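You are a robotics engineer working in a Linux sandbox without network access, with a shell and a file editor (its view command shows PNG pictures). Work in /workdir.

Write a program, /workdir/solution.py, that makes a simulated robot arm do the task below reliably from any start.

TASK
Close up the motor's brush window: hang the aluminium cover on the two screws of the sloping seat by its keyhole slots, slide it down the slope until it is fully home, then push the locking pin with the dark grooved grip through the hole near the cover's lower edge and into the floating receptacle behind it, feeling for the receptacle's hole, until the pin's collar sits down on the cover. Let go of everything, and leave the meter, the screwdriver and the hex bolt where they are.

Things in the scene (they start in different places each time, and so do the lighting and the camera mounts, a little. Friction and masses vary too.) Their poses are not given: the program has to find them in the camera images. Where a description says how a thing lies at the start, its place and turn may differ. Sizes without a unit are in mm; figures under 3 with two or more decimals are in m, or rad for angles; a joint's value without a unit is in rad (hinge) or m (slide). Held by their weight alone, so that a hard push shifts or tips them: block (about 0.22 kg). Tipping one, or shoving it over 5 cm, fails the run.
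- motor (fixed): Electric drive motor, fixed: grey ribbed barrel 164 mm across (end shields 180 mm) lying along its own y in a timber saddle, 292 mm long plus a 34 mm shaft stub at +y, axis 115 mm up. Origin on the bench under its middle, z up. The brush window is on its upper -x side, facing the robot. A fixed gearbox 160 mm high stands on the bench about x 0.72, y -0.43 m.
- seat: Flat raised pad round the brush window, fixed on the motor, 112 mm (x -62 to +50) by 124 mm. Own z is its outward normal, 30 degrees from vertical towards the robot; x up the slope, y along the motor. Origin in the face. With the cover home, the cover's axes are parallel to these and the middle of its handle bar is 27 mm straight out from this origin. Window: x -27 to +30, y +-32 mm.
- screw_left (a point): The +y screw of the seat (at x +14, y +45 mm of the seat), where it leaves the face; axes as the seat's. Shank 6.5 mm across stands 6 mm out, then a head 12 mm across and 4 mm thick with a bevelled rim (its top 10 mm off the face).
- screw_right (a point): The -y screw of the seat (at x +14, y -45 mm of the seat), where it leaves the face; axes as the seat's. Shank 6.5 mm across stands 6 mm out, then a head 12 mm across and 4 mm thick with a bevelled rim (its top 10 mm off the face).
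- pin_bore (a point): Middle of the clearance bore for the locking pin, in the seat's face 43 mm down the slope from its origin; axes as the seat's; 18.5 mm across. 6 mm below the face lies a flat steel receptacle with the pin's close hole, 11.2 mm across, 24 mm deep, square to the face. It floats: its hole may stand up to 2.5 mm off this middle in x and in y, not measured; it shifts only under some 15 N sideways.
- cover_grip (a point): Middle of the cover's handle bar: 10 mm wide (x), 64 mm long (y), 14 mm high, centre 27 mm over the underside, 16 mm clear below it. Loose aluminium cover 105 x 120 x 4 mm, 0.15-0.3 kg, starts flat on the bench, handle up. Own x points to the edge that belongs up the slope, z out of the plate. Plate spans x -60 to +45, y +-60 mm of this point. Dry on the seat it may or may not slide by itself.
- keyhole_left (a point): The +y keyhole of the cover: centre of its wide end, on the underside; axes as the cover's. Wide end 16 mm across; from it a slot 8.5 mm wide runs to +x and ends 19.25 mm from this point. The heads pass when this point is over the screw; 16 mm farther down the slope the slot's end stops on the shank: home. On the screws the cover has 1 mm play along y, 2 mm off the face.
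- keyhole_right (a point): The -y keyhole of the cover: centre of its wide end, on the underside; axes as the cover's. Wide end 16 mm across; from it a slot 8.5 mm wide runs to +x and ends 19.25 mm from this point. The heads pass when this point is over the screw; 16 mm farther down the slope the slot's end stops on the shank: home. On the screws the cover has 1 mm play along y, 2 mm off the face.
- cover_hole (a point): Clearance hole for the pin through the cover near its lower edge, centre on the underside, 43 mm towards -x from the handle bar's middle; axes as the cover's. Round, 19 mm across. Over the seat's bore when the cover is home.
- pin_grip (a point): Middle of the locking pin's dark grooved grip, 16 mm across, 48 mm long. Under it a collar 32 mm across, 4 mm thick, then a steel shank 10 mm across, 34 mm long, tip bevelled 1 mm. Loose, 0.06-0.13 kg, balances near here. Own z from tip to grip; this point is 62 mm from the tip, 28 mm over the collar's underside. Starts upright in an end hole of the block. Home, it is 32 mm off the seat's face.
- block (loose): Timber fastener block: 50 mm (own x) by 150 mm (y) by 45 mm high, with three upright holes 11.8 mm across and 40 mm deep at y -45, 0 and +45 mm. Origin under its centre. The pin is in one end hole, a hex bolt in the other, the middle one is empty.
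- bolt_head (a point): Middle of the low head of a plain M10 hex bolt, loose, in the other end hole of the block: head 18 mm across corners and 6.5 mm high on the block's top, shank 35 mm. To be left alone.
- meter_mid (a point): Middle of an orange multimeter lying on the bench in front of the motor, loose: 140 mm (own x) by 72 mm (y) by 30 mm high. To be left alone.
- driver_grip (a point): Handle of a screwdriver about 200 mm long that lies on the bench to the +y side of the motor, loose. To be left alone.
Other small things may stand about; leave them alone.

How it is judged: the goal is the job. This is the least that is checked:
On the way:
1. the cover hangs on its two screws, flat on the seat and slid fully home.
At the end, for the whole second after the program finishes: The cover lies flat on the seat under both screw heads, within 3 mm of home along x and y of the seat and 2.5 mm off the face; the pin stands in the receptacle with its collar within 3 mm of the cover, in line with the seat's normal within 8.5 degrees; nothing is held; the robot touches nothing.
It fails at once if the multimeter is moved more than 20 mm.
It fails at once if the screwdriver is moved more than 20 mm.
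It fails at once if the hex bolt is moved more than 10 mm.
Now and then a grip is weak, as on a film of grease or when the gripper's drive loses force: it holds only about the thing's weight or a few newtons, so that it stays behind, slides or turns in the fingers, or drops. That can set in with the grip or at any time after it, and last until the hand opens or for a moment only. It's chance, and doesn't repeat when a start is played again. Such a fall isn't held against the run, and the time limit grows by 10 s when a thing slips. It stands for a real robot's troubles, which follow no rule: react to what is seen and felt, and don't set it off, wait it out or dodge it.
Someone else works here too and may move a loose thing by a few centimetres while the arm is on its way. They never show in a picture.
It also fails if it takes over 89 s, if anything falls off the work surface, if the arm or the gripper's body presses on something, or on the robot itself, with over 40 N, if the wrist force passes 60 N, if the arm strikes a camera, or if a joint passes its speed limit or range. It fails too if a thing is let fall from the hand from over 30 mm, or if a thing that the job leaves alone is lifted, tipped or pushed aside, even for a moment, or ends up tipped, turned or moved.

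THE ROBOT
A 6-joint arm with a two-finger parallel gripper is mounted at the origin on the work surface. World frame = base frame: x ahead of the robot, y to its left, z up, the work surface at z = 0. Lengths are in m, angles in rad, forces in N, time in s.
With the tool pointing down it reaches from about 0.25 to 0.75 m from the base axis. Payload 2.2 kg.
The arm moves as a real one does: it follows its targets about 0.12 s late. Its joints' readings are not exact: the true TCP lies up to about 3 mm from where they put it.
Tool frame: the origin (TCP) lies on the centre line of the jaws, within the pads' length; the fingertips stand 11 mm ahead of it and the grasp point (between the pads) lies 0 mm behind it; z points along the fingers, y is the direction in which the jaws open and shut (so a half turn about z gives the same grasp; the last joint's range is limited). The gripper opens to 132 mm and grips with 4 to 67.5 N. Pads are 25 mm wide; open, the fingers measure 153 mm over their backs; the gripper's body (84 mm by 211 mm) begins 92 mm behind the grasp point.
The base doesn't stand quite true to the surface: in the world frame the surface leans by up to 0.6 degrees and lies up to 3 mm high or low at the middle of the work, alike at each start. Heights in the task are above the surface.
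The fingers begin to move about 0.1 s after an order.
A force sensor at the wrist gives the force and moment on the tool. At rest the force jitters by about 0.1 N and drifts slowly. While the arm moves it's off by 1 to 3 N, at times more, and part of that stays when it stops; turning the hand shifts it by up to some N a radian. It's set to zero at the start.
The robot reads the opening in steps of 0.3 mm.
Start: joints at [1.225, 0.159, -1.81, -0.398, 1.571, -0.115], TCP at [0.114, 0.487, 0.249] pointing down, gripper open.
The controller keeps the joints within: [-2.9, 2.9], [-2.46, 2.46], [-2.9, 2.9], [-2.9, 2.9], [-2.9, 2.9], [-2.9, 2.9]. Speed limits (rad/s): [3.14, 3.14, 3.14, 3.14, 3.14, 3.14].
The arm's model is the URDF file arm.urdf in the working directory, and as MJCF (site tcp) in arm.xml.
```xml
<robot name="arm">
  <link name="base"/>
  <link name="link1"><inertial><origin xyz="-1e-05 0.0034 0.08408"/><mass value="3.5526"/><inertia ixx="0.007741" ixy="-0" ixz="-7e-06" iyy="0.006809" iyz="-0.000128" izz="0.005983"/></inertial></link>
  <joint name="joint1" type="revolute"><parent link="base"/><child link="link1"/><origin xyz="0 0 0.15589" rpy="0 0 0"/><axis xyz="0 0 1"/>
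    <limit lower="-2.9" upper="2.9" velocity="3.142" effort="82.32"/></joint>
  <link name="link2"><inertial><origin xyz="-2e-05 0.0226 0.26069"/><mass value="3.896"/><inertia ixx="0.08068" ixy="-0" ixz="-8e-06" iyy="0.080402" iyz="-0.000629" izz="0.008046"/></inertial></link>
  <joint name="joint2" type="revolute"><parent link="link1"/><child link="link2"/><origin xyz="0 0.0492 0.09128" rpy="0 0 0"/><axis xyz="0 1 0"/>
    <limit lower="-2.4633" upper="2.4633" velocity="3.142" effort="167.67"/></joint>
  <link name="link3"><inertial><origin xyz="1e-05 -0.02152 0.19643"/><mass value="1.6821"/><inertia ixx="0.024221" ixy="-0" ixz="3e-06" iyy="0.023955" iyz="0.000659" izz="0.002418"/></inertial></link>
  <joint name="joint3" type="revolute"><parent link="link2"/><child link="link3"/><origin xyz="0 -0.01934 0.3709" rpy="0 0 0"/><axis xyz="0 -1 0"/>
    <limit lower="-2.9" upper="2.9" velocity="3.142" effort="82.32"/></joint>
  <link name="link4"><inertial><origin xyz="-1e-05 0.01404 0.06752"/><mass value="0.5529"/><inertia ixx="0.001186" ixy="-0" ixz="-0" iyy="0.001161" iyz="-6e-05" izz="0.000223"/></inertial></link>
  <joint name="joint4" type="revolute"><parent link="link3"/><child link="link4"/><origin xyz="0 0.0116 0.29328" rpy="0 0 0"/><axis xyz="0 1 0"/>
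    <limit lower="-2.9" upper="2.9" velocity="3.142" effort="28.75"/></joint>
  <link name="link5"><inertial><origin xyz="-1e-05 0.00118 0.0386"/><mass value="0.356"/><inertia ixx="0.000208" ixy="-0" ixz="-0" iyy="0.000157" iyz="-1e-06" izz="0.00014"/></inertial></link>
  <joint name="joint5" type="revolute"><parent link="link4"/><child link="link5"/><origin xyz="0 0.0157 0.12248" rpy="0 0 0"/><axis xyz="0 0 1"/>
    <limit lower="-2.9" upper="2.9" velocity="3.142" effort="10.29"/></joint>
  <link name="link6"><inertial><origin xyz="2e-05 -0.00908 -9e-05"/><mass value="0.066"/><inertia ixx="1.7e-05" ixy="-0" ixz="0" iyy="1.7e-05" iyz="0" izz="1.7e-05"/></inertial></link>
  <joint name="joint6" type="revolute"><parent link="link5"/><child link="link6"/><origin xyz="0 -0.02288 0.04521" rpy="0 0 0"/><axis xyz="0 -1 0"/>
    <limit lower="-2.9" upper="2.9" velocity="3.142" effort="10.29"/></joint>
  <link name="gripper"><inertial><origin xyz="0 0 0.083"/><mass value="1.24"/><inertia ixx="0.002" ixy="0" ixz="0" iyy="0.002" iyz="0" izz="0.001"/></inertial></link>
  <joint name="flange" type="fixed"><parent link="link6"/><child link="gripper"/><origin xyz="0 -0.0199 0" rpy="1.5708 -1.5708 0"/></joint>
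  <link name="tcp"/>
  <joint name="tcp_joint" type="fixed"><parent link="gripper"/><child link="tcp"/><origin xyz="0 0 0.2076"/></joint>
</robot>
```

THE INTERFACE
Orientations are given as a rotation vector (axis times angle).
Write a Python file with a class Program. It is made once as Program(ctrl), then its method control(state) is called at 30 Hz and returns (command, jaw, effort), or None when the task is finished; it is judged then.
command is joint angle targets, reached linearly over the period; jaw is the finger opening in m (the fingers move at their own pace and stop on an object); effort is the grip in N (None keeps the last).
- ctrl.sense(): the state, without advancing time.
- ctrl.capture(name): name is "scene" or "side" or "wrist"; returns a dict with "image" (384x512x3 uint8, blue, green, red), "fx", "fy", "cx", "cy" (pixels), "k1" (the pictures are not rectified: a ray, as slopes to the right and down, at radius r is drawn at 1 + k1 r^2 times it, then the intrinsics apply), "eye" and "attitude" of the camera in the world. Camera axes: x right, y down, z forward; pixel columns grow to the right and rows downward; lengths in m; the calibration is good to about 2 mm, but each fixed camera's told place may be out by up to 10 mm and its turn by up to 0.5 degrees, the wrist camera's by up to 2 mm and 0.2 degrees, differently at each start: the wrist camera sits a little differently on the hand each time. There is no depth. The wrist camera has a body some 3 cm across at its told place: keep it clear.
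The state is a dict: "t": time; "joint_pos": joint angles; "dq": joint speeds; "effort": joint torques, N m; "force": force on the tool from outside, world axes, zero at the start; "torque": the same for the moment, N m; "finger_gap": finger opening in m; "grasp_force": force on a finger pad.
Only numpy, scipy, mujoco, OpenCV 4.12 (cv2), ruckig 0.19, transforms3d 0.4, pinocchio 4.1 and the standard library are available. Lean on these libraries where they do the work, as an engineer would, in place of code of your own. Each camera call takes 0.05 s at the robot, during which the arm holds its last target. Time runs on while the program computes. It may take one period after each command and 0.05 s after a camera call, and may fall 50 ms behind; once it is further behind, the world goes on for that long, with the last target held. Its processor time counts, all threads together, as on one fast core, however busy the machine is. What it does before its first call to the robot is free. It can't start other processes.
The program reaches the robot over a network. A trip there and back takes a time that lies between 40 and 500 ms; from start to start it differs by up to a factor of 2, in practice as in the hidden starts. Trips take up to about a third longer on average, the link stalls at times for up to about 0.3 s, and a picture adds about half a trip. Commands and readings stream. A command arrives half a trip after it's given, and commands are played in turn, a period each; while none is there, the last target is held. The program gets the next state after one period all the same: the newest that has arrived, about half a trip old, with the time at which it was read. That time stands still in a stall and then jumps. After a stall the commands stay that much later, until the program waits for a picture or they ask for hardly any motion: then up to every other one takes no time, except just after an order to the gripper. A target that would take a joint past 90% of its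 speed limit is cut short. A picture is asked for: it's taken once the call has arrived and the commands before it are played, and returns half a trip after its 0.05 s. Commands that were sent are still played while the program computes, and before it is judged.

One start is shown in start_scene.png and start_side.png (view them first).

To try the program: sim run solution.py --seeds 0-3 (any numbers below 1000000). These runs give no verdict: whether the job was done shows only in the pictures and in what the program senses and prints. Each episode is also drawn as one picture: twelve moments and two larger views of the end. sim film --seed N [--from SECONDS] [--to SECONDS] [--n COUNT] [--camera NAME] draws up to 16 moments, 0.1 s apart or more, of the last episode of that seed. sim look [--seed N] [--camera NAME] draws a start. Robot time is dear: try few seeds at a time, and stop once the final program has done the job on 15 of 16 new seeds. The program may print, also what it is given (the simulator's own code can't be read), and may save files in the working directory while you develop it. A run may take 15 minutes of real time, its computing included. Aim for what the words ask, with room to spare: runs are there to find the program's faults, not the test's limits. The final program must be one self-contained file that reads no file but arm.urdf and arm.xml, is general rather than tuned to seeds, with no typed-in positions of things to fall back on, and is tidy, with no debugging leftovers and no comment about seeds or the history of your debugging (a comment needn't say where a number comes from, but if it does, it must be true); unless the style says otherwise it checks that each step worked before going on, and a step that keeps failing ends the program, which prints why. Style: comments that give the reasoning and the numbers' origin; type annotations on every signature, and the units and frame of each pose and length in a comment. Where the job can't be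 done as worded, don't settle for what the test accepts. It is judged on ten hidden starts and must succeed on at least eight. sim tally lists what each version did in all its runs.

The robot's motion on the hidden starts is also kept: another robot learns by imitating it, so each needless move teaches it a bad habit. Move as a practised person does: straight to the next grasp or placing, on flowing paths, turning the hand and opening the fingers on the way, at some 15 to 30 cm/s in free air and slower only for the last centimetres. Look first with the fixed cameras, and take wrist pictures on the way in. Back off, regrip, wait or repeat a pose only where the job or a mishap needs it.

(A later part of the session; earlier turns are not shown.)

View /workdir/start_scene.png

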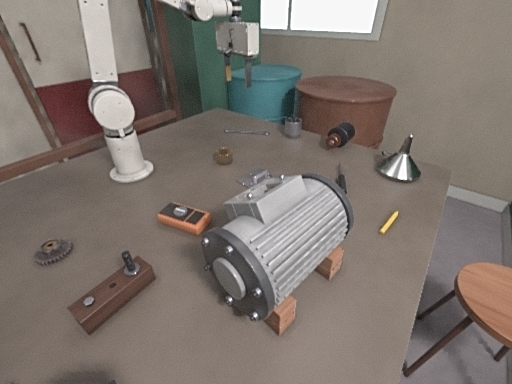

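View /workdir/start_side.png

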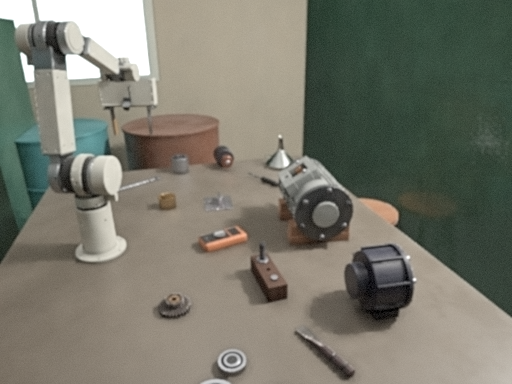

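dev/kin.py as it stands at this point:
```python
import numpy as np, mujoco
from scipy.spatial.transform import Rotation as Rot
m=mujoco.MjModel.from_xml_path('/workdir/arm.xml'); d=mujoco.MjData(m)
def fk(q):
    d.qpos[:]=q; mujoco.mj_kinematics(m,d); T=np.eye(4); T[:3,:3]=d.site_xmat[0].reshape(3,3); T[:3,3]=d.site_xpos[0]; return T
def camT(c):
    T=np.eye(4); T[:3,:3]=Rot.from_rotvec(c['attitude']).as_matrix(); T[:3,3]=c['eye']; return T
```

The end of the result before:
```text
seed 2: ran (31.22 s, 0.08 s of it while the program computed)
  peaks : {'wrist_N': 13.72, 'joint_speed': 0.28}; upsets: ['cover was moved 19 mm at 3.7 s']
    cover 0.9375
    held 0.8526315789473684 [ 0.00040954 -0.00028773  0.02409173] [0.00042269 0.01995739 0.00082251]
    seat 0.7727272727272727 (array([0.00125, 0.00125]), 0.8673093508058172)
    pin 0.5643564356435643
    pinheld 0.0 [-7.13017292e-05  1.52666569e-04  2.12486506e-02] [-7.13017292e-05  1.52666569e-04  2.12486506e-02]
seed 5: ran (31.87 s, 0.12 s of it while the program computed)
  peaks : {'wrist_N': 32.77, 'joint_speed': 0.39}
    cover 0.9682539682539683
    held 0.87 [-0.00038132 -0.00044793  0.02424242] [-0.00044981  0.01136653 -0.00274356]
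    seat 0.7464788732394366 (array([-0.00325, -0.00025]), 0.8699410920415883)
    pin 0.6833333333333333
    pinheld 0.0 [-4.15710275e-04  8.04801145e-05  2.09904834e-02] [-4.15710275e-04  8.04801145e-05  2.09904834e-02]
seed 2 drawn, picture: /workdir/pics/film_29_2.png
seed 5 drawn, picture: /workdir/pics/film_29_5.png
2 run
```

```bash
cd /workdir/dev; cat > lg.py <<'E'
import pickle,sys,numpy as np,cv2
from kin import fk
np.set_printoptions(precision=2,suppress=True,linewidth=170,floatmode='fixed')
def load(s):
    ev=[];f=open('/workdir/data/L%s.pkl'%s,'rb')
    while 1:
        try: ev.append(pickle.load(f))
        except EOFError: return ev
def trace(s,t0,t1,k=1,frame='seat'):
    ev=load(s);I=ev[-1][1];S=np.eye(4)
    if frame: S=I['info']['seat'] if 'info' in I else I[frame]
    Si=np.linalg.inv(S);n=0
    for e in ev:
        if e[0]=='st': st=e[1]
        if e[0]=='cap' and 'st' in dir() and t0<=st['t']<=t1: print('  capture',e[1])
        if e[0]=='cmd' and e[1] is not None and t0<=st['t']<=t1:
            n+=1
            if n%k==0: print('%6.2f'%st['t'],'cmd',(Si@fk(e[1][0]))[:3,3]*1e3,'at',(Si@fk(st['joint_pos']))[:3,3]*1e3,'F',st['force']@S[:3,:3],'gap %.1f %.0f'%(st['finger_gap']*1e3,st['grasp_force']))
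def pics(seeds,out='/workdir/pics/a.png',crop=(slice(0,300),slice(130,450))):
    R=[[e[2]['image'][crop] for e in load(s) if e[0]=='cap' and e[1]=='wrist'][1:] for s in seeds];n=max(map(len,R))
    cv2.imwrite(out,np.vstack([np.hstack(r+[r[0]*0]*(n-len(r))) for r in R]))
if __name__=='__main__':
    a=sys.argv;trace(a[1],float(a[2]),float(a[3]),int(a[4]) if len(a)>4 else 1,'seat' if len(a)<6 else None)
E
python3 lg.py 5 7 16.5 2; python3 lg.py 5 23.5 31 3; python3 -c "
from lg import *;pics([2,5],crop=(slice(0,300),slice(180,420)))"
```

View /workdir/pics/a.png

```text
  7.06 cmd [-61.64 103.78 109.34] at [-106.94  137.73  123.84] F [-0.80 -1.00 -0.31] gap 9.8 45
  7.12 cmd [-55.98  98.90 104.57] at [-93.45 126.53 120.45] F [-1.44 -3.30 -0.37] gap 9.8 45
  7.19 cmd [-53.44  96.68 100.73] at [-81.22 116.53 116.32] F [-0.92 -1.37 -0.15] gap 9.8 45
  7.26 cmd [-52.91  96.20  98.54] at [-71.03 108.01 111.66] F [ 0.50 -3.58 -1.41] gap 9.8 45
  7.33 cmd [-52.84  96.14  97.94] at [-63.32 101.75 106.94] F [ 0.12 -2.44 -1.12] gap 9.8 45
  capture wrist
  7.39 cmd [-52.83  96.12  97.91] at [-58.16  98.00 102.70] F [ 0.85 -3.83 -2.84] gap 9.8 45
  7.62 cmd [-52.48  95.62  97.81] at [-54.38  96.18  97.50] F [-1.23 -1.82 -2.20] gap 9.8 45
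  7.69 cmd [-51.16  93.74  97.42] at [-53.78  96.29  97.82] F [-1.28 -1.80 -1.81] gap 9.8 45
  7.76 cmd [-48.23  89.57  96.54] at [-53.40  96.37  98.01] F [-1.13 -1.63 -1.96] gap 9.8 45
  7.83 cmd [-43.18  82.40  94.94] at [-52.93  96.18  98.15] F [-1.74 -1.48 -2.13] gap 9.8 45
  7.89 cmd [-36.04  72.24  92.47] at [-51.66  94.89  97.96] F [-1.13 -0.89 -2.09] gap 9.8 45
  7.96 cmd [-27.33  59.87  89.05] at [-48.82  91.85  97.53] F [-1.89 -0.57 -2.21] gap 9.8 45
  8.03 cmd [-17.76  46.27  84.62] at [-43.94  86.21  96.68] F [-1.16  0.58 -1.35] gap 9.8 45
  8.09 cmd [-8.04 32.48 79.05] at [-37.89  77.53  94.46] F [-0.87 -1.09 -1.70] gap 9.8 45
  8.16 cmd [ 1.06 19.59 72.19] at [-29.98  66.39  91.51] F [-1.13 -1.59 -1.66] gap 9.8 45
  8.22 cmd [ 8.62  8.90 63.94] at [-20.74  53.53  87.75] F [-0.94 -0.58 -2.92] gap 9.8 45
  8.29 cmd [13.57  1.96 54.66] at [-10.93  39.81  82.97] F [-0.01 -0.73 -1.69] gap 9.8 45
  8.36 cmd [15.39 -0.54 46.36] at [-1.39 26.30 76.97] F [ 0.43 -1.63 -1.93] gap 9.8 45
  8.43 cmd [15.54 -0.69 41.20] at [ 6.87 14.22 69.54] F [-0.30 -2.82 -2.82] gap 9.8 45
  8.49 cmd [15.54 -0.66 38.88] at [11.82  5.00 60.13] F [-0.30 -2.48 -2.22] gap 9.8 45
  8.56 cmd [15.54 -0.66 38.26] at [14.16 -0.30 50.80] F [ 0.45 -1.01 -3.67] gap 9.8 45
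  8.62 cmd [15.54 -0.66 38.24] at [14.66 -2.09 43.60] F [-0.55 -1.62 -2.77] gap 9.8 45
  8.69 cmd [15.54 -0.66 38.24] at [14.36 -2.01 39.35] F [-0.83 -1.84 -3.65] gap 9.8 45
  8.76 cmd [15.54 -0.66 38.24] at [14.46 -1.99 37.84] F [-0.75 -1.64 -2.35] gap 9.8 45
  8.82 cmd [15.54 -0.66 38.24] at [15.05 -1.97 37.96] F [-0.99 -1.49 -1.56] gap 9.8 45
  8.89 cmd [15.54 -0.66 38.24] at [15.51 -1.97 38.23] F [-0.79 -1.82 -1.57] gap 9.8 45
  8.96 cmd [15.54 -0.66 38.24] at [15.61 -1.97 38.29] F [-1.10 -1.82 -1.67] gap 9.8 45
  9.03 cmd [15.54 -0.66 38.24] at [15.63 -1.97 38.30] F [-1.09 -1.81 -1.75] gap 9.8 45
  9.09 cmd [15.54 -0.66 38.24] at [15.66 -1.97 38.32] F [-1.15 -1.76 -1.76] gap 9.8 45
  9.16 cmd [15.54 -0.66 38.24] at [15.67 -1.97 38.33] F [-1.08 -1.66 -1.69] gap 9.8 45
  9.22 cmd [15.54 -0.66 38.24] at [15.68 -1.97 38.34] F [-1.05 -1.64 -1.87] gap 9.8 45
  9.29 cmd [15.54 -0.66 38.24] at [15.69 -1.97 38.34] F [-0.96 -1.82 -1.83] gap 9.8 45
  9.36 cmd [15.54 -0.66 38.24] at [15.70 -1.97 38.35] F [-0.91 -1.70 -1.76] gap 9.8 45
  capture wrist
  9.43 cmd [15.54 -0.66 37.97] at [15.70 -1.97 38.35] F [-0.96 -1.75 -1.67] gap 9.8 45
  9.67 cmd [15.54 -0.66 37.44] at [15.71 -1.97 38.35] F [-0.89 -1.81 -1.67] gap 9.8 45
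  9.73 cmd [15.54 -0.66 36.90] at [15.71 -1.92 38.36] F [-0.68 -2.27 -1.75] gap 9.8 45
  9.80 cmd [15.54 -0.66 36.37] at [15.77 -1.41 38.39] F [-0.55 -1.89 -1.39] gap 9.8 45
  9.87 cmd [15.54 -0.66 35.84] at [15.55 -1.01 37.83] F [-0.86 -1.47 -1.43] gap 9.8 45
  9.93 cmd [15.54 -0.66 35.30] at [15.27 -0.78 37.05] F [-1.17 -1.54 -2.13] gap 9.8 45
 10.00 cmd [15.54 -0.66 34.77] at [15.50 -0.66 36.57] F [-0.97 -1.72 -1.80] gap 9.8 45
 10.07 cmd [15.54 -0.66 34.24] at [15.65 -0.61 36.10] F [-0.70 -1.78 -1.78] gap 9.8 45
 10.13 cmd [15.54 -0.66 33.70] at [15.62 -0.58 35.55] F [-0.70 -1.43 -2.07] gap 9.8 45
 10.20 cmd [15.54 -0.66 33.17] at [15.57 -0.58 34.99] F [-0.96 -1.56 -2.13] gap 9.8 45
 10.27 cmd [15.54 -0.66 32.64] at [15.55 -0.60 34.45] F [-1.20 -1.79 -2.27] gap 9.8 45
 10.33 cmd [15.54 -0.66 32.10] at [15.55 -0.60 33.93] F [-0.82 -1.69 -1.85] gap 9.8 45
 10.40 cmd [15.54 -0.66 31.57] at [15.55 -0.61 33.40] F [-1.03 -1.73 -1.89] gap 9.8 45
 10.47 cmd [15.54 -0.66 31.04] at [15.55 -0.62 32.87] F [-1.00 -1.21 -2.02] gap 9.8 45
 10.53 cmd [15.54 -0.66 30.50] at [15.55 -0.63 32.34] F [-0.97 -1.25 -1.99] gap 9.8 45
 10.60 cmd [15.54 -0.66 29.97] at [15.55 -0.64 31.80] F [-1.13 -1.51 -1.96] gap 9.8 45
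 10.67 cmd [15.54 -0.66 29.44] at [15.55 -0.65 31.27] F [-1.07 -1.37 -1.98] gap 9.8 45
 10.73 cmd [15.54 -0.66 28.90] at [15.55 -0.66 30.73] F [-0.63 -1.55 -1.76] gap 9.8 45
 10.80 cmd [15.54 -0.66 28.37] at [15.55 -0.67 30.20] F [-0.78 -1.58 -1.74] gap 9.8 45
 10.87 cmd [15.54 -0.66 27.84] at [15.54 -0.68 29.66] F [-0.98 -1.66 -1.68] gap 9.8 45
 10.93 cmd [15.54 -0.66 27.30] at [15.55 -0.69 29.13] F [-1.06 -1.67 -1.47] gap 9.8 45
 11.00 cmd [15.54 -0.66 26.77] at [15.55 -0.70 28.60] F [-0.87 -1.58 -1.71] gap 9.8 45
 11.07 cmd [15.54 -0.66 26.24] at [15.55 -0.71 28.07] F [-0.66 -1.45 -1.79] gap 9.8 45
 11.13 cmd [15.54 -0.66 25.70] at [15.55 -0.72 27.53] F [-0.93 -1.52 -1.86] gap 9.8 45
 11.20 cmd [15.54 -0.66 25.17] at [15.55 -0.72 27.00] F [-0.83 -1.65 -2.00] gap 9.8 45
 11.27 cmd [15.54 -0.66 24.64] at [15.55 -0.74 26.46] F [-1.00 -1.44 -2.02] gap 9.8 45
 11.33 cmd [15.54 -0.66 24.10] at [15.55 -0.75 25.93] F [-0.76 -1.81 -2.16] gap 9.8 45
 11.40 cmd [15.54 -0.66 23.57] at [15.55 -0.76 25.40] F [-1.13 -1.42 -2.19] gap 9.8 45
 11.47 cmd [15.54 -0.66 23.04] at [15.55 -0.76 24.86] F [-0.97 -1.47 -1.67] gap 9.8 45
 11.53 cmd [15.54 -0.66 22.50] at [15.55 -0.78 24.33] F [-0.93 -1.64 -1.84] gap 9.8 45
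 11.60 cmd [15.54 -0.66 21.97] at [15.55 -0.78 23.80] F [-1.04 -1.15 -1.77] gap 9.8 45
 11.67 cmd [15.54 -0.66 21.44] at [15.56 -0.79 23.26] F [-0.74 -1.36 -1.61] gap 9.8 45
 11.73 cmd [15.54 -0.66 20.90] at [15.67 -0.81 22.83] F [-1.39 -1.39  0.02] gap 9.8 45
 11.80 cmd [15.54 -0.66 20.64] at [15.93 -0.78 22.55] F [-2.11 -2.41  2.09] gap 9.8 45
 11.87 cmd [15.54 -0.66 20.64] at [16.27 -0.53 22.35] F [-2.07 -2.36  4.26] gap 9.8 45
 11.93 cmd [15.54 -0.66 20.64] at [16.62 -0.40 22.16] F [-2.49 -1.95  6.61] gap 9.8 45
 12.00 cmd [15.54 -0.66 20.64] at [16.89 -0.35 22.04] F [-2.69 -1.80  8.11] gap 9.8 45
 12.07 cmd [15.54 -0.66 20.64] at [17.03 -0.35 22.04] F [-2.74 -1.81  8.07] gap 9.8 45
 12.13 cmd [15.54 -0.66 20.64] at [17.05 -0.35 22.05] F [-2.74 -1.88  8.02] gap 9.8 45
 12.20 cmd [15.54 -0.66 20.64] at [17.05 -0.35 22.05] F [-2.74 -1.82  8.03] gap 9.8 45
 12.27 cmd [15.54 -0.66 20.64] at [17.05 -0.35 22.05] F [-2.73 -1.78  8.16] gap 9.8 45
 12.33 cmd [15.54 -0.66 20.64] at [17.05 -0.35 22.05] F [-2.81 -1.85  8.18] gap 9.8 45
 12.40 cmd [15.54 -0.66 20.64] at [17.05 -0.35 22.04] F [-2.74 -1.85  8.11] gap 9.8 45
 12.47 cmd [15.54 -0.66 20.64] at [17.05 -0.35 22.05] F [-2.75 -1.73  8.00] gap 9.8 45
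 12.53 cmd [15.54 -0.66 20.64] at [17.05 -0.35 22.05] F [-2.77 -1.87  8.08] gap 9.8 45
 12.60 cmd [15.54 -0.66 20.64] at [17.05 -0.35 22.04] F [-2.79 -1.80  7.99] gap 9.8 45
 12.67 cmd [15.54 -0.66 20.64] at [17.05 -0.35 22.05] F [-2.89 -1.93  8.13] gap 9.8 45
 12.73 cmd [15.54 -0.66 20.64] at [17.05 -0.35 22.04] F [-2.88 -1.79  8.08] gap 9.8 45
 12.80 cmd [15.54 -0.66 20.77] at [17.05 -0.35 22.05] F [-2.72 -1.85  8.01] gap 9.8 45
 12.87 cmd [15.54 -0.66 21.04] at [17.05 -0.35 22.04] F [-2.77 -1.78  8.06] gap 9.8 45
 12.93 cmd [15.54 -0.66 21.30] at [17.05 -0.35 22.05] F [-2.83 -1.86  8.03] gap 9.8 45
 13.00 cmd [15.54 -0.66 21.57] at [17.05 -0.35 22.04] F [-2.77 -1.85  8.00] gap 9.8 45
 13.07 cmd [15.54 -0.66 21.84] at [17.05 -0.34 22.05] F [-2.81 -1.84  8.09] gap 9.8 45
 13.13 cmd [15.54 -0.66 22.10] at [17.05 -0.35 22.05] F [-2.89 -1.85  8.03] gap 9.8 45
 13.20 cmd [15.54 -0.66 22.10] at [17.05 -0.35 22.05] F [-2.82 -1.79  7.98] gap 9.8 45
 13.27 cmd [15.54 -0.66 22.10] at [17.05 -0.35 22.04] F [-2.87 -1.83  8.06] gap 9.8 45
 13.33 cmd [15.54 -0.66 22.10] at [17.05 -0.35 22.05] F [-2.69 -1.83  8.06] gap 9.8 45
 13.40 cmd [15.54 -0.66 22.10] at [17.05 -0.35 22.05] F [-2.84 -1.78  8.02] gap 9.8 45
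 13.47 cmd [15.54 -0.66 22.10] at [17.05 -0.35 22.05] F [-2.71 -1.94  8.08] gap 9.8 45
 13.53 cmd [15.54 -0.66 22.10] at [17.05 -0.35 22.05] F [-2.81 -1.88  8.00] gap 9.8 45
 13.60 cmd [15.54 -0.66 22.10] at [17.05 -0.35 22.05] F [-2.86 -1.82  8.10] gap 9.8 45
 13.67 cmd [15.27 -0.66 22.10] at [17.05 -0.35 22.05] F [-2.82 -1.85  8.04] gap 9.8 45
 13.73 cmd [14.74 -0.66 22.10] at [17.05 -0.35 22.05] F [-2.86 -1.90  8.17] gap 9.8 45
 13.80 cmd [14.21 -0.66 22.10] at [17.05 -0.35 22.05] F [-2.85 -1.82  8.06] gap 9.8 45
 13.87 cmd [13.67 -0.66 22.10] at [17.05 -0.35 22.05] F [-2.81 -1.82  7.97] gap 9.8 45
 13.93 cmd [13.14 -0.66 22.10] at [17.05 -0.35 22.05] F [-2.75 -1.84  8.01] gap 9.8 45
 14.00 cmd [12.61 -0.66 22.10] at [17.11 -0.35 22.08] F [-2.65 -1.90  7.52] gap 9.8 45
 14.07 cmd [12.07 -0.66 22.10] at [17.39 -0.35 22.25] F [-2.45 -2.32  5.20] gap 9.8 45
 14.13 cmd [11.54 -0.66 22.10] at [17.34 -0.28 22.34] F [-0.18 -1.06  5.45] gap 9.8 45
 14.20 cmd [11.01 -0.66 22.10] at [16.48 -0.27 22.12] F [ 0.40 -0.69  7.53] gap 9.8 45
 14.27 cmd [10.47 -0.66 22.10] at [15.67 -0.26 21.87] F [ 0.51 -0.97  7.85] gap 9.8 45
 14.33 cmd [ 9.94 -0.66 22.10] at [15.23 -0.25 21.78] F [ 0.99 -1.10  8.04] gap 9.8 45
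 14.40 cmd [ 9.41 -0.66 22.10] at [14.70 -0.25 21.64] F [ 1.19 -1.19  8.52] gap 9.8 45
 14.47 cmd [ 8.87 -0.66 22.10] at [14.20 -0.26 21.62] F [ 0.74 -1.68  8.30] gap 9.8 45
 14.53 cmd [ 8.34 -0.66 22.10] at [13.57 -0.24 21.63] F [ 0.53 -1.37  8.52] gap 9.8 45
 14.60 cmd [ 7.81 -0.66 22.10] at [13.01 -0.23 21.64] F [ 0.50 -1.50  8.09] gap 9.8 45
 14.67 cmd [ 7.27 -0.66 22.10] at [12.47 -0.22 21.64] F [ 0.56 -1.37  8.22] gap 9.8 45
 14.73 cmd [ 6.74 -0.66 22.10] at [11.94 -0.20 21.64] F [ 0.72 -1.29  8.36] gap 9.8 45
 14.80 cmd [ 6.21 -0.66 22.10] at [11.41 -0.19 21.64] F [ 0.58 -1.85  8.36] gap 9.8 45
 14.87 cmd [ 5.67 -0.66 22.10] at [10.87 -0.18 21.64] F [ 0.86 -1.58  8.68] gap 9.8 45
 14.93 cmd [ 5.14 -0.66 22.10] at [10.34 -0.16 21.64] F [ 0.66 -1.66  8.61] gap 9.8 45
 15.00 cmd [ 4.61 -0.66 22.10] at [ 9.81 -0.15 21.64] F [ 0.86 -1.42  8.56] gap 9.8 45
 15.07 cmd [ 4.07 -0.66 22.10] at [ 9.28 -0.14 21.64] F [ 0.55 -1.36  8.64] gap 9.8 45
 15.13 cmd [ 3.54 -0.66 22.10] at [ 8.74 -0.13 21.64] F [ 0.61 -1.52  8.64] gap 9.8 45
 15.20 cmd [ 3.01 -0.66 22.10] at [ 8.21 -0.12 21.64] F [ 0.10 -1.50  8.72] gap 9.8 45
 15.27 cmd [ 2.47 -0.66 22.10] at [ 7.68 -0.10 21.64] F [ 0.22 -1.42  8.51] gap 9.8 45
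 15.33 cmd [ 1.94 -0.66 22.10] at [ 7.14 -0.09 21.64] F [ 0.48 -1.36  7.96] gap 9.8 45
 15.40 cmd [ 1.41 -0.66 22.10] at [ 6.61 -0.08 21.64] F [ 0.61 -1.60  7.99] gap 9.8 45
 15.47 cmd [ 0.87 -0.66 22.10] at [ 6.07 -0.06 21.64] F [ 0.32 -1.28  8.33] gap 9.8 45
 15.53 cmd [ 0.34 -0.66 22.10] at [ 5.54 -0.05 21.64] F [ 0.36 -1.29  8.27] gap 9.8 45
 15.60 cmd [-0.19 -0.66 22.10] at [ 5.01 -0.04 21.64] F [ 0.49 -1.22  7.95] gap 9.8 45
 15.67 cmd [-0.73 -0.66 22.10] at [ 4.47 -0.03 21.64] F [ 0.79 -1.84  8.13] gap 9.8 45
 15.73 cmd [-1.26 -0.66 22.10] at [ 3.94 -0.01 21.65] F [ 0.56 -1.55  8.11] gap 9.8 45
 15.80 cmd [-1.79 -0.66 22.10] at [ 3.41 -0.00 21.64] F [ 0.75 -1.60  8.05] gap 9.8 45
 15.87 cmd [-2.33 -0.66 22.10] at [ 2.88  0.01 21.65] F [ 0.88 -1.65  8.35] gap 9.8 45
 15.93 cmd [-2.86 -0.66 22.10] at [ 2.34  0.02 21.65] F [ 0.34 -1.40  8.65] gap 9.8 45
 16.00 cmd [-3.39 -0.66 22.10] at [ 1.81  0.04 21.65] F [ 0.66 -1.72  8.52] gap 9.8 45
 16.07 cmd [-3.93 -0.66 22.10] at [ 1.28  0.05 21.65] F [ 0.53 -1.58  8.48] gap 9.8 45
 16.13 cmd [-4.46 -0.66 22.10] at [ 0.74  0.06 21.65] F [ 0.72 -1.65  8.39] gap 9.8 45
 16.20 cmd [-4.46 -0.66 22.10] at [ 0.21  0.07 21.65] F [ 0.57 -1.60  8.10] gap 9.8 45
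 16.27 cmd [-4.46 -0.66 22.10] at [-0.33  0.09 21.65] F [ 0.90 -1.72  8.12] gap 9.8 45
 16.33 cmd [-4.46 -0.66 22.10] at [-0.77  0.09 21.67] F [ 1.99 -1.76  7.53] gap 9.8 45
 16.40 cmd [-4.46 -0.66 22.10] at [-0.80  0.07 21.75] F [ 2.85 -2.29  5.97] gap 9.8 45
 16.47 cmd [-4.46 -0.66 22.10] at [-0.81  0.07 21.75] F [ 2.97 -2.26  5.84] gap 9.8 45
 23.57 cmd [-46.18  -0.67  71.18] at [-49.32  -9.44  89.51] F [-1.34 -1.73 -0.61] gap 15.0 45
  capture wrist
 23.68 cmd [-46.17  -0.66  70.97] at [-51.24  -5.20  76.45] F [-2.36 -1.52 -2.13] gap 15.0 45
 23.95 cmd [-46.17  -0.66  69.57] at [-46.73  -2.25  71.61] F [-0.65 -1.93 -0.35] gap 15.0 45
 24.05 cmd [-46.17  -0.66  64.59] at [-46.38  -1.51  71.53] F [-0.41 -1.86 -0.48] gap 15.0 45
 24.15 cmd [-46.17  -0.66  58.42] at [-46.06  -1.02  70.56] F [-0.62 -2.49 -0.22] gap 15.0 45
 24.25 cmd [-46.17  -0.66  54.59] at [-45.79  -0.76  66.77] F [-0.19 -1.15 -0.25] gap 15.0 45
 24.35 cmd [-46.17  -0.66  53.99] at [-46.17  -0.67  60.47] F [-0.55 -1.49 -0.67] gap 15.0 45
 24.45 cmd [-46.17  -0.66  53.99] at [-46.78  -0.68  55.17] F [-0.65 -0.99 -1.71] gap 15.0 45
 24.55 cmd [-46.17  -0.66  53.99] at [-46.81  -0.67  53.46] F [-0.66 -1.70 -1.06] gap 15.0 45
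 24.65 cmd [-46.17  -0.66  53.99] at [-46.38  -0.64  53.64] F [-0.35 -1.70 -0.86] gap 15.0 45
 24.75 cmd [-46.17  -0.66  53.99] at [-46.34  -0.64  53.66] F [-0.48 -1.77 -0.75] gap 15.0 45
 24.85 cmd [-46.17  -0.66  53.99] at [-46.34  -0.64  53.66] F [-0.33 -1.89 -0.83] gap 15.0 45
 24.95 cmd [-46.17  -0.66  53.99] at [-46.34  -0.64  53.66] F [-0.38 -1.76 -0.72] gap 15.0 45
 25.05 cmd [-46.17  -0.66  53.19] at [-46.33  -0.63  53.67] F [-0.43 -1.66 -0.74] gap 15.0 45
 25.15 cmd [-46.17  -0.66  52.39] at [-46.34  -0.63  53.66] F [-0.50 -1.79 -0.83] gap 15.0 45
 25.25 cmd [-46.17  -0.66  51.59] at [-46.01  -0.64  53.88] F [-0.44 -1.96 -0.70] gap 15.0 45
 25.35 cmd [-46.17  -0.66  50.79] at [-45.68  -0.65  53.45] F [-0.42 -1.55 -0.85] gap 15.0 45
 25.45 cmd [-46.17  -0.66  49.99] at [-45.81  -0.67  52.34] F [-0.34 -1.68 -0.83] gap 15.0 45
 25.55 cmd [-46.17  -0.66  49.19] at [-46.02  -0.68  51.26] F [-0.46 -1.59 -0.57] gap 15.0 45
 25.65 cmd [-46.17  -0.66  48.39] at [-46.13  -0.69  50.31] F [-0.24 -1.43 -0.69] gap 15.0 45
 25.75 cmd [-46.17  -0.66  47.59] at [-46.16  -0.70  49.46] F [-0.43 -1.30 -0.37] gap 15.0 45
 25.85 cmd [-46.17  -0.66  46.79] at [-46.17  -0.71  48.63] F [-0.37 -1.35 -0.51] gap 15.0 45
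 25.95 cmd [-46.17  -0.66  45.99] at [-46.17  -0.72  47.82] F [-0.52 -1.61 -0.48] gap 15.0 45
 26.05 cmd [-46.17  -0.66  45.19] at [-46.18  -0.73  47.01] F [-0.40 -1.55 -0.36] gap 15.0 45
 26.15 cmd [-46.17  -0.66  44.39] at [-46.18  -0.74  46.21] F [-0.72 -1.38 -0.28] gap 15.0 45
 26.25 cmd [-46.17  -0.66  43.59] at [-46.18  -0.76  45.41] F [-0.57 -1.30 -0.46] gap 15.0 45
 26.35 cmd [-46.17  -0.66  42.79] at [-46.21  -0.81  44.59] F [-0.53 -0.96 -0.68] gap 15.0 45
 26.45 cmd [-46.17  -0.66  41.99] at [-46.20  -0.78  43.80] F [-0.46 -1.52 -1.41] gap 15.0 45
 26.55 cmd [-46.17  -0.66  41.19] at [-46.10  -0.55  43.08] F [ 0.02 -1.34 -0.82] gap 15.0 45
 26.65 cmd [-46.17  -0.66  40.39] at [-46.12  -0.50  42.27] F [-0.20 -1.31 -0.74] gap 15.0 45
 26.75 cmd [-46.17  -0.66  39.59] at [-46.15  -0.51  41.45] F [-0.31 -1.54 -0.49] gap 15.0 45
 26.85 cmd [-46.17  -0.66  38.79] at [-46.16  -0.52  40.64] F [-0.39 -1.35 -0.64] gap 15.0 45
 26.95 cmd [-46.17  -0.66  37.99] at [-46.18  -0.53  39.84] F [-0.17 -1.31 -0.46] gap 15.0 45
 27.05 cmd [-46.17  -0.66  37.19] at [-46.18  -0.55  39.03] F [-0.10 -1.77 -1.13] gap 15.0 45
 27.15 cmd [-46.17  -0.66  36.39] at [-46.18  -0.56  38.23] F [ 0.09 -1.51 -0.78] gap 15.0 45
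 27.25 cmd [-46.17  -0.66  35.59] at [-46.18  -0.57  37.43] F [-0.56 -1.81 -0.48] gap 15.0 45
 27.35 cmd [-46.17  -0.66  34.79] at [-46.18  -0.59  36.63] F [-0.42 -1.49 -0.61] gap 15.0 45
 27.45 cmd [-46.17  -0.66  33.99] at [-46.18  -0.60  35.83] F [-0.22 -1.57 -0.68] gap 15.0 45
 27.55 cmd [-46.17  -0.66  33.19] at [-46.18  -0.61  35.03] F [-0.31 -1.70 -0.39] gap 15.0 45
 27.65 cmd [-46.17  -0.66  32.39] at [-46.18  -0.62  34.23] F [-0.21 -1.90 -0.17] gap 15.0 45
 27.75 cmd [-46.17  -0.66  31.59] at [-46.18  -0.64  33.42] F [-0.19 -1.83 -0.41] gap 15.0 45
 27.85 cmd [-46.17  -0.66  30.79] at [-46.18  -0.65  32.62] F [-0.55 -1.91 -0.84] gap 15.0 45
 27.95 cmd [-46.17  -0.66  29.99] at [-46.18  -0.67  31.82] F [-0.17 -1.62 -0.68] gap 15.0 45
 28.05 cmd [-46.17  -0.66  29.19] at [-46.17  -0.68  31.02] F [-0.37 -1.56 -0.04] gap 15.0 45
 28.15 cmd [-46.17  -0.66  28.39] at [-46.17  -0.69  30.22] F [-0.46 -1.74 -0.65] gap 15.0 45
 28.25 cmd [-46.17  -0.66  27.59] at [-46.17  -0.70  29.42] F [-0.31 -1.44 -0.91] gap 15.0 45
 28.35 cmd [-46.17  -0.66  26.79] at [-46.17  -0.72  28.62] F [-0.22 -1.56 -0.88] gap 15.0 45
 28.45 cmd [-46.17  -0.66  25.99] at [-46.17  -0.73  27.82] F [-0.17 -1.70 -0.69] gap 15.0 45
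 28.55 cmd [-46.17  -0.66  25.19] at [-45.66  -0.70  27.47] F [-2.46 -1.32  6.43] gap 15.0 45
 28.65 cmd [-46.17  -0.66  25.19] at [-45.24  -0.66  27.35] F [-7.83 -0.83 17.69] gap 15.0 45
 28.75 cmd [-46.17  -0.66  25.19] at [-45.05  -0.64  27.29] F [-13.97  -0.67  28.17] gap 15.0 45
 28.85 cmd [-46.17  -0.66  25.19] at [-45.03  -0.63  27.28] F [-15.00  -0.65  29.25] gap 15.0 45
 28.95 cmd [-46.17  -0.66  25.19] at [-45.02  -0.63  27.28] F [-15.20  -0.72  29.29] gap 15.0 45
 29.05 cmd [-46.17  -0.66  25.19] at [-45.02  -0.63  27.28] F [-15.22  -0.71  29.38] gap 15.0 45
 29.15 cmd [-46.17  -0.66  25.19] at [-45.02  -0.63  27.28] F [-15.13  -0.83  29.32] gap 15.0 45
 29.25 cmd [-46.17  -0.66  25.19] at [-45.02  -0.64  27.28] F [-15.06  -0.75  29.24] gap 15.0 45
 29.35 cmd [-46.17  -0.66  25.19] at [-45.02  -0.63  27.28] F [-15.18  -0.81  29.28] gap 15.0 45
 29.45 cmd [-46.17  -0.66  25.19] at [-45.02  -0.63  27.28] F [-15.13  -0.82  29.25] gap 15.0 45
 29.55 cmd [-46.17  -0.66  25.38] at [-45.14  -0.82  26.26] F [ 0.14 -2.18 -0.65] gap 25.5 0
 29.65 cmd [-46.17  -0.66  28.18] at [-45.52  -0.78  25.52] F [-0.48 -1.55  0.02] gap 29.4 0
 29.75 cmd [-46.18  -0.66  37.17] at [-45.55  -0.77  25.46] F [-0.32 -1.68  0.28] gap 29.9 0
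 29.85 cmd [-46.18  -0.66  51.87] at [-45.93  -0.78  25.46] F [-0.72 -2.10 -0.71] gap 29.9 0
 29.95 cmd [-46.18  -0.65  68.51] at [-45.08  -0.70  31.69] F [ 0.61 -1.47 -1.28] gap 29.9 0
 30.05 cmd [-46.19  -0.65  83.21] at [-44.46  -0.48  45.33] F [ 0.51 -2.32 -0.45] gap 29.9 0
 30.15 cmd [-46.19  -0.65  92.20] at [-44.00  -0.22  61.76] F [ 0.04 -1.91 -0.60] gap 29.9 0
 30.25 cmd [-46.19  -0.65  95.00] at [-43.29   0.03  77.79] F [ 0.70 -0.72  0.92] gap 29.9 0
  capture wrist
```

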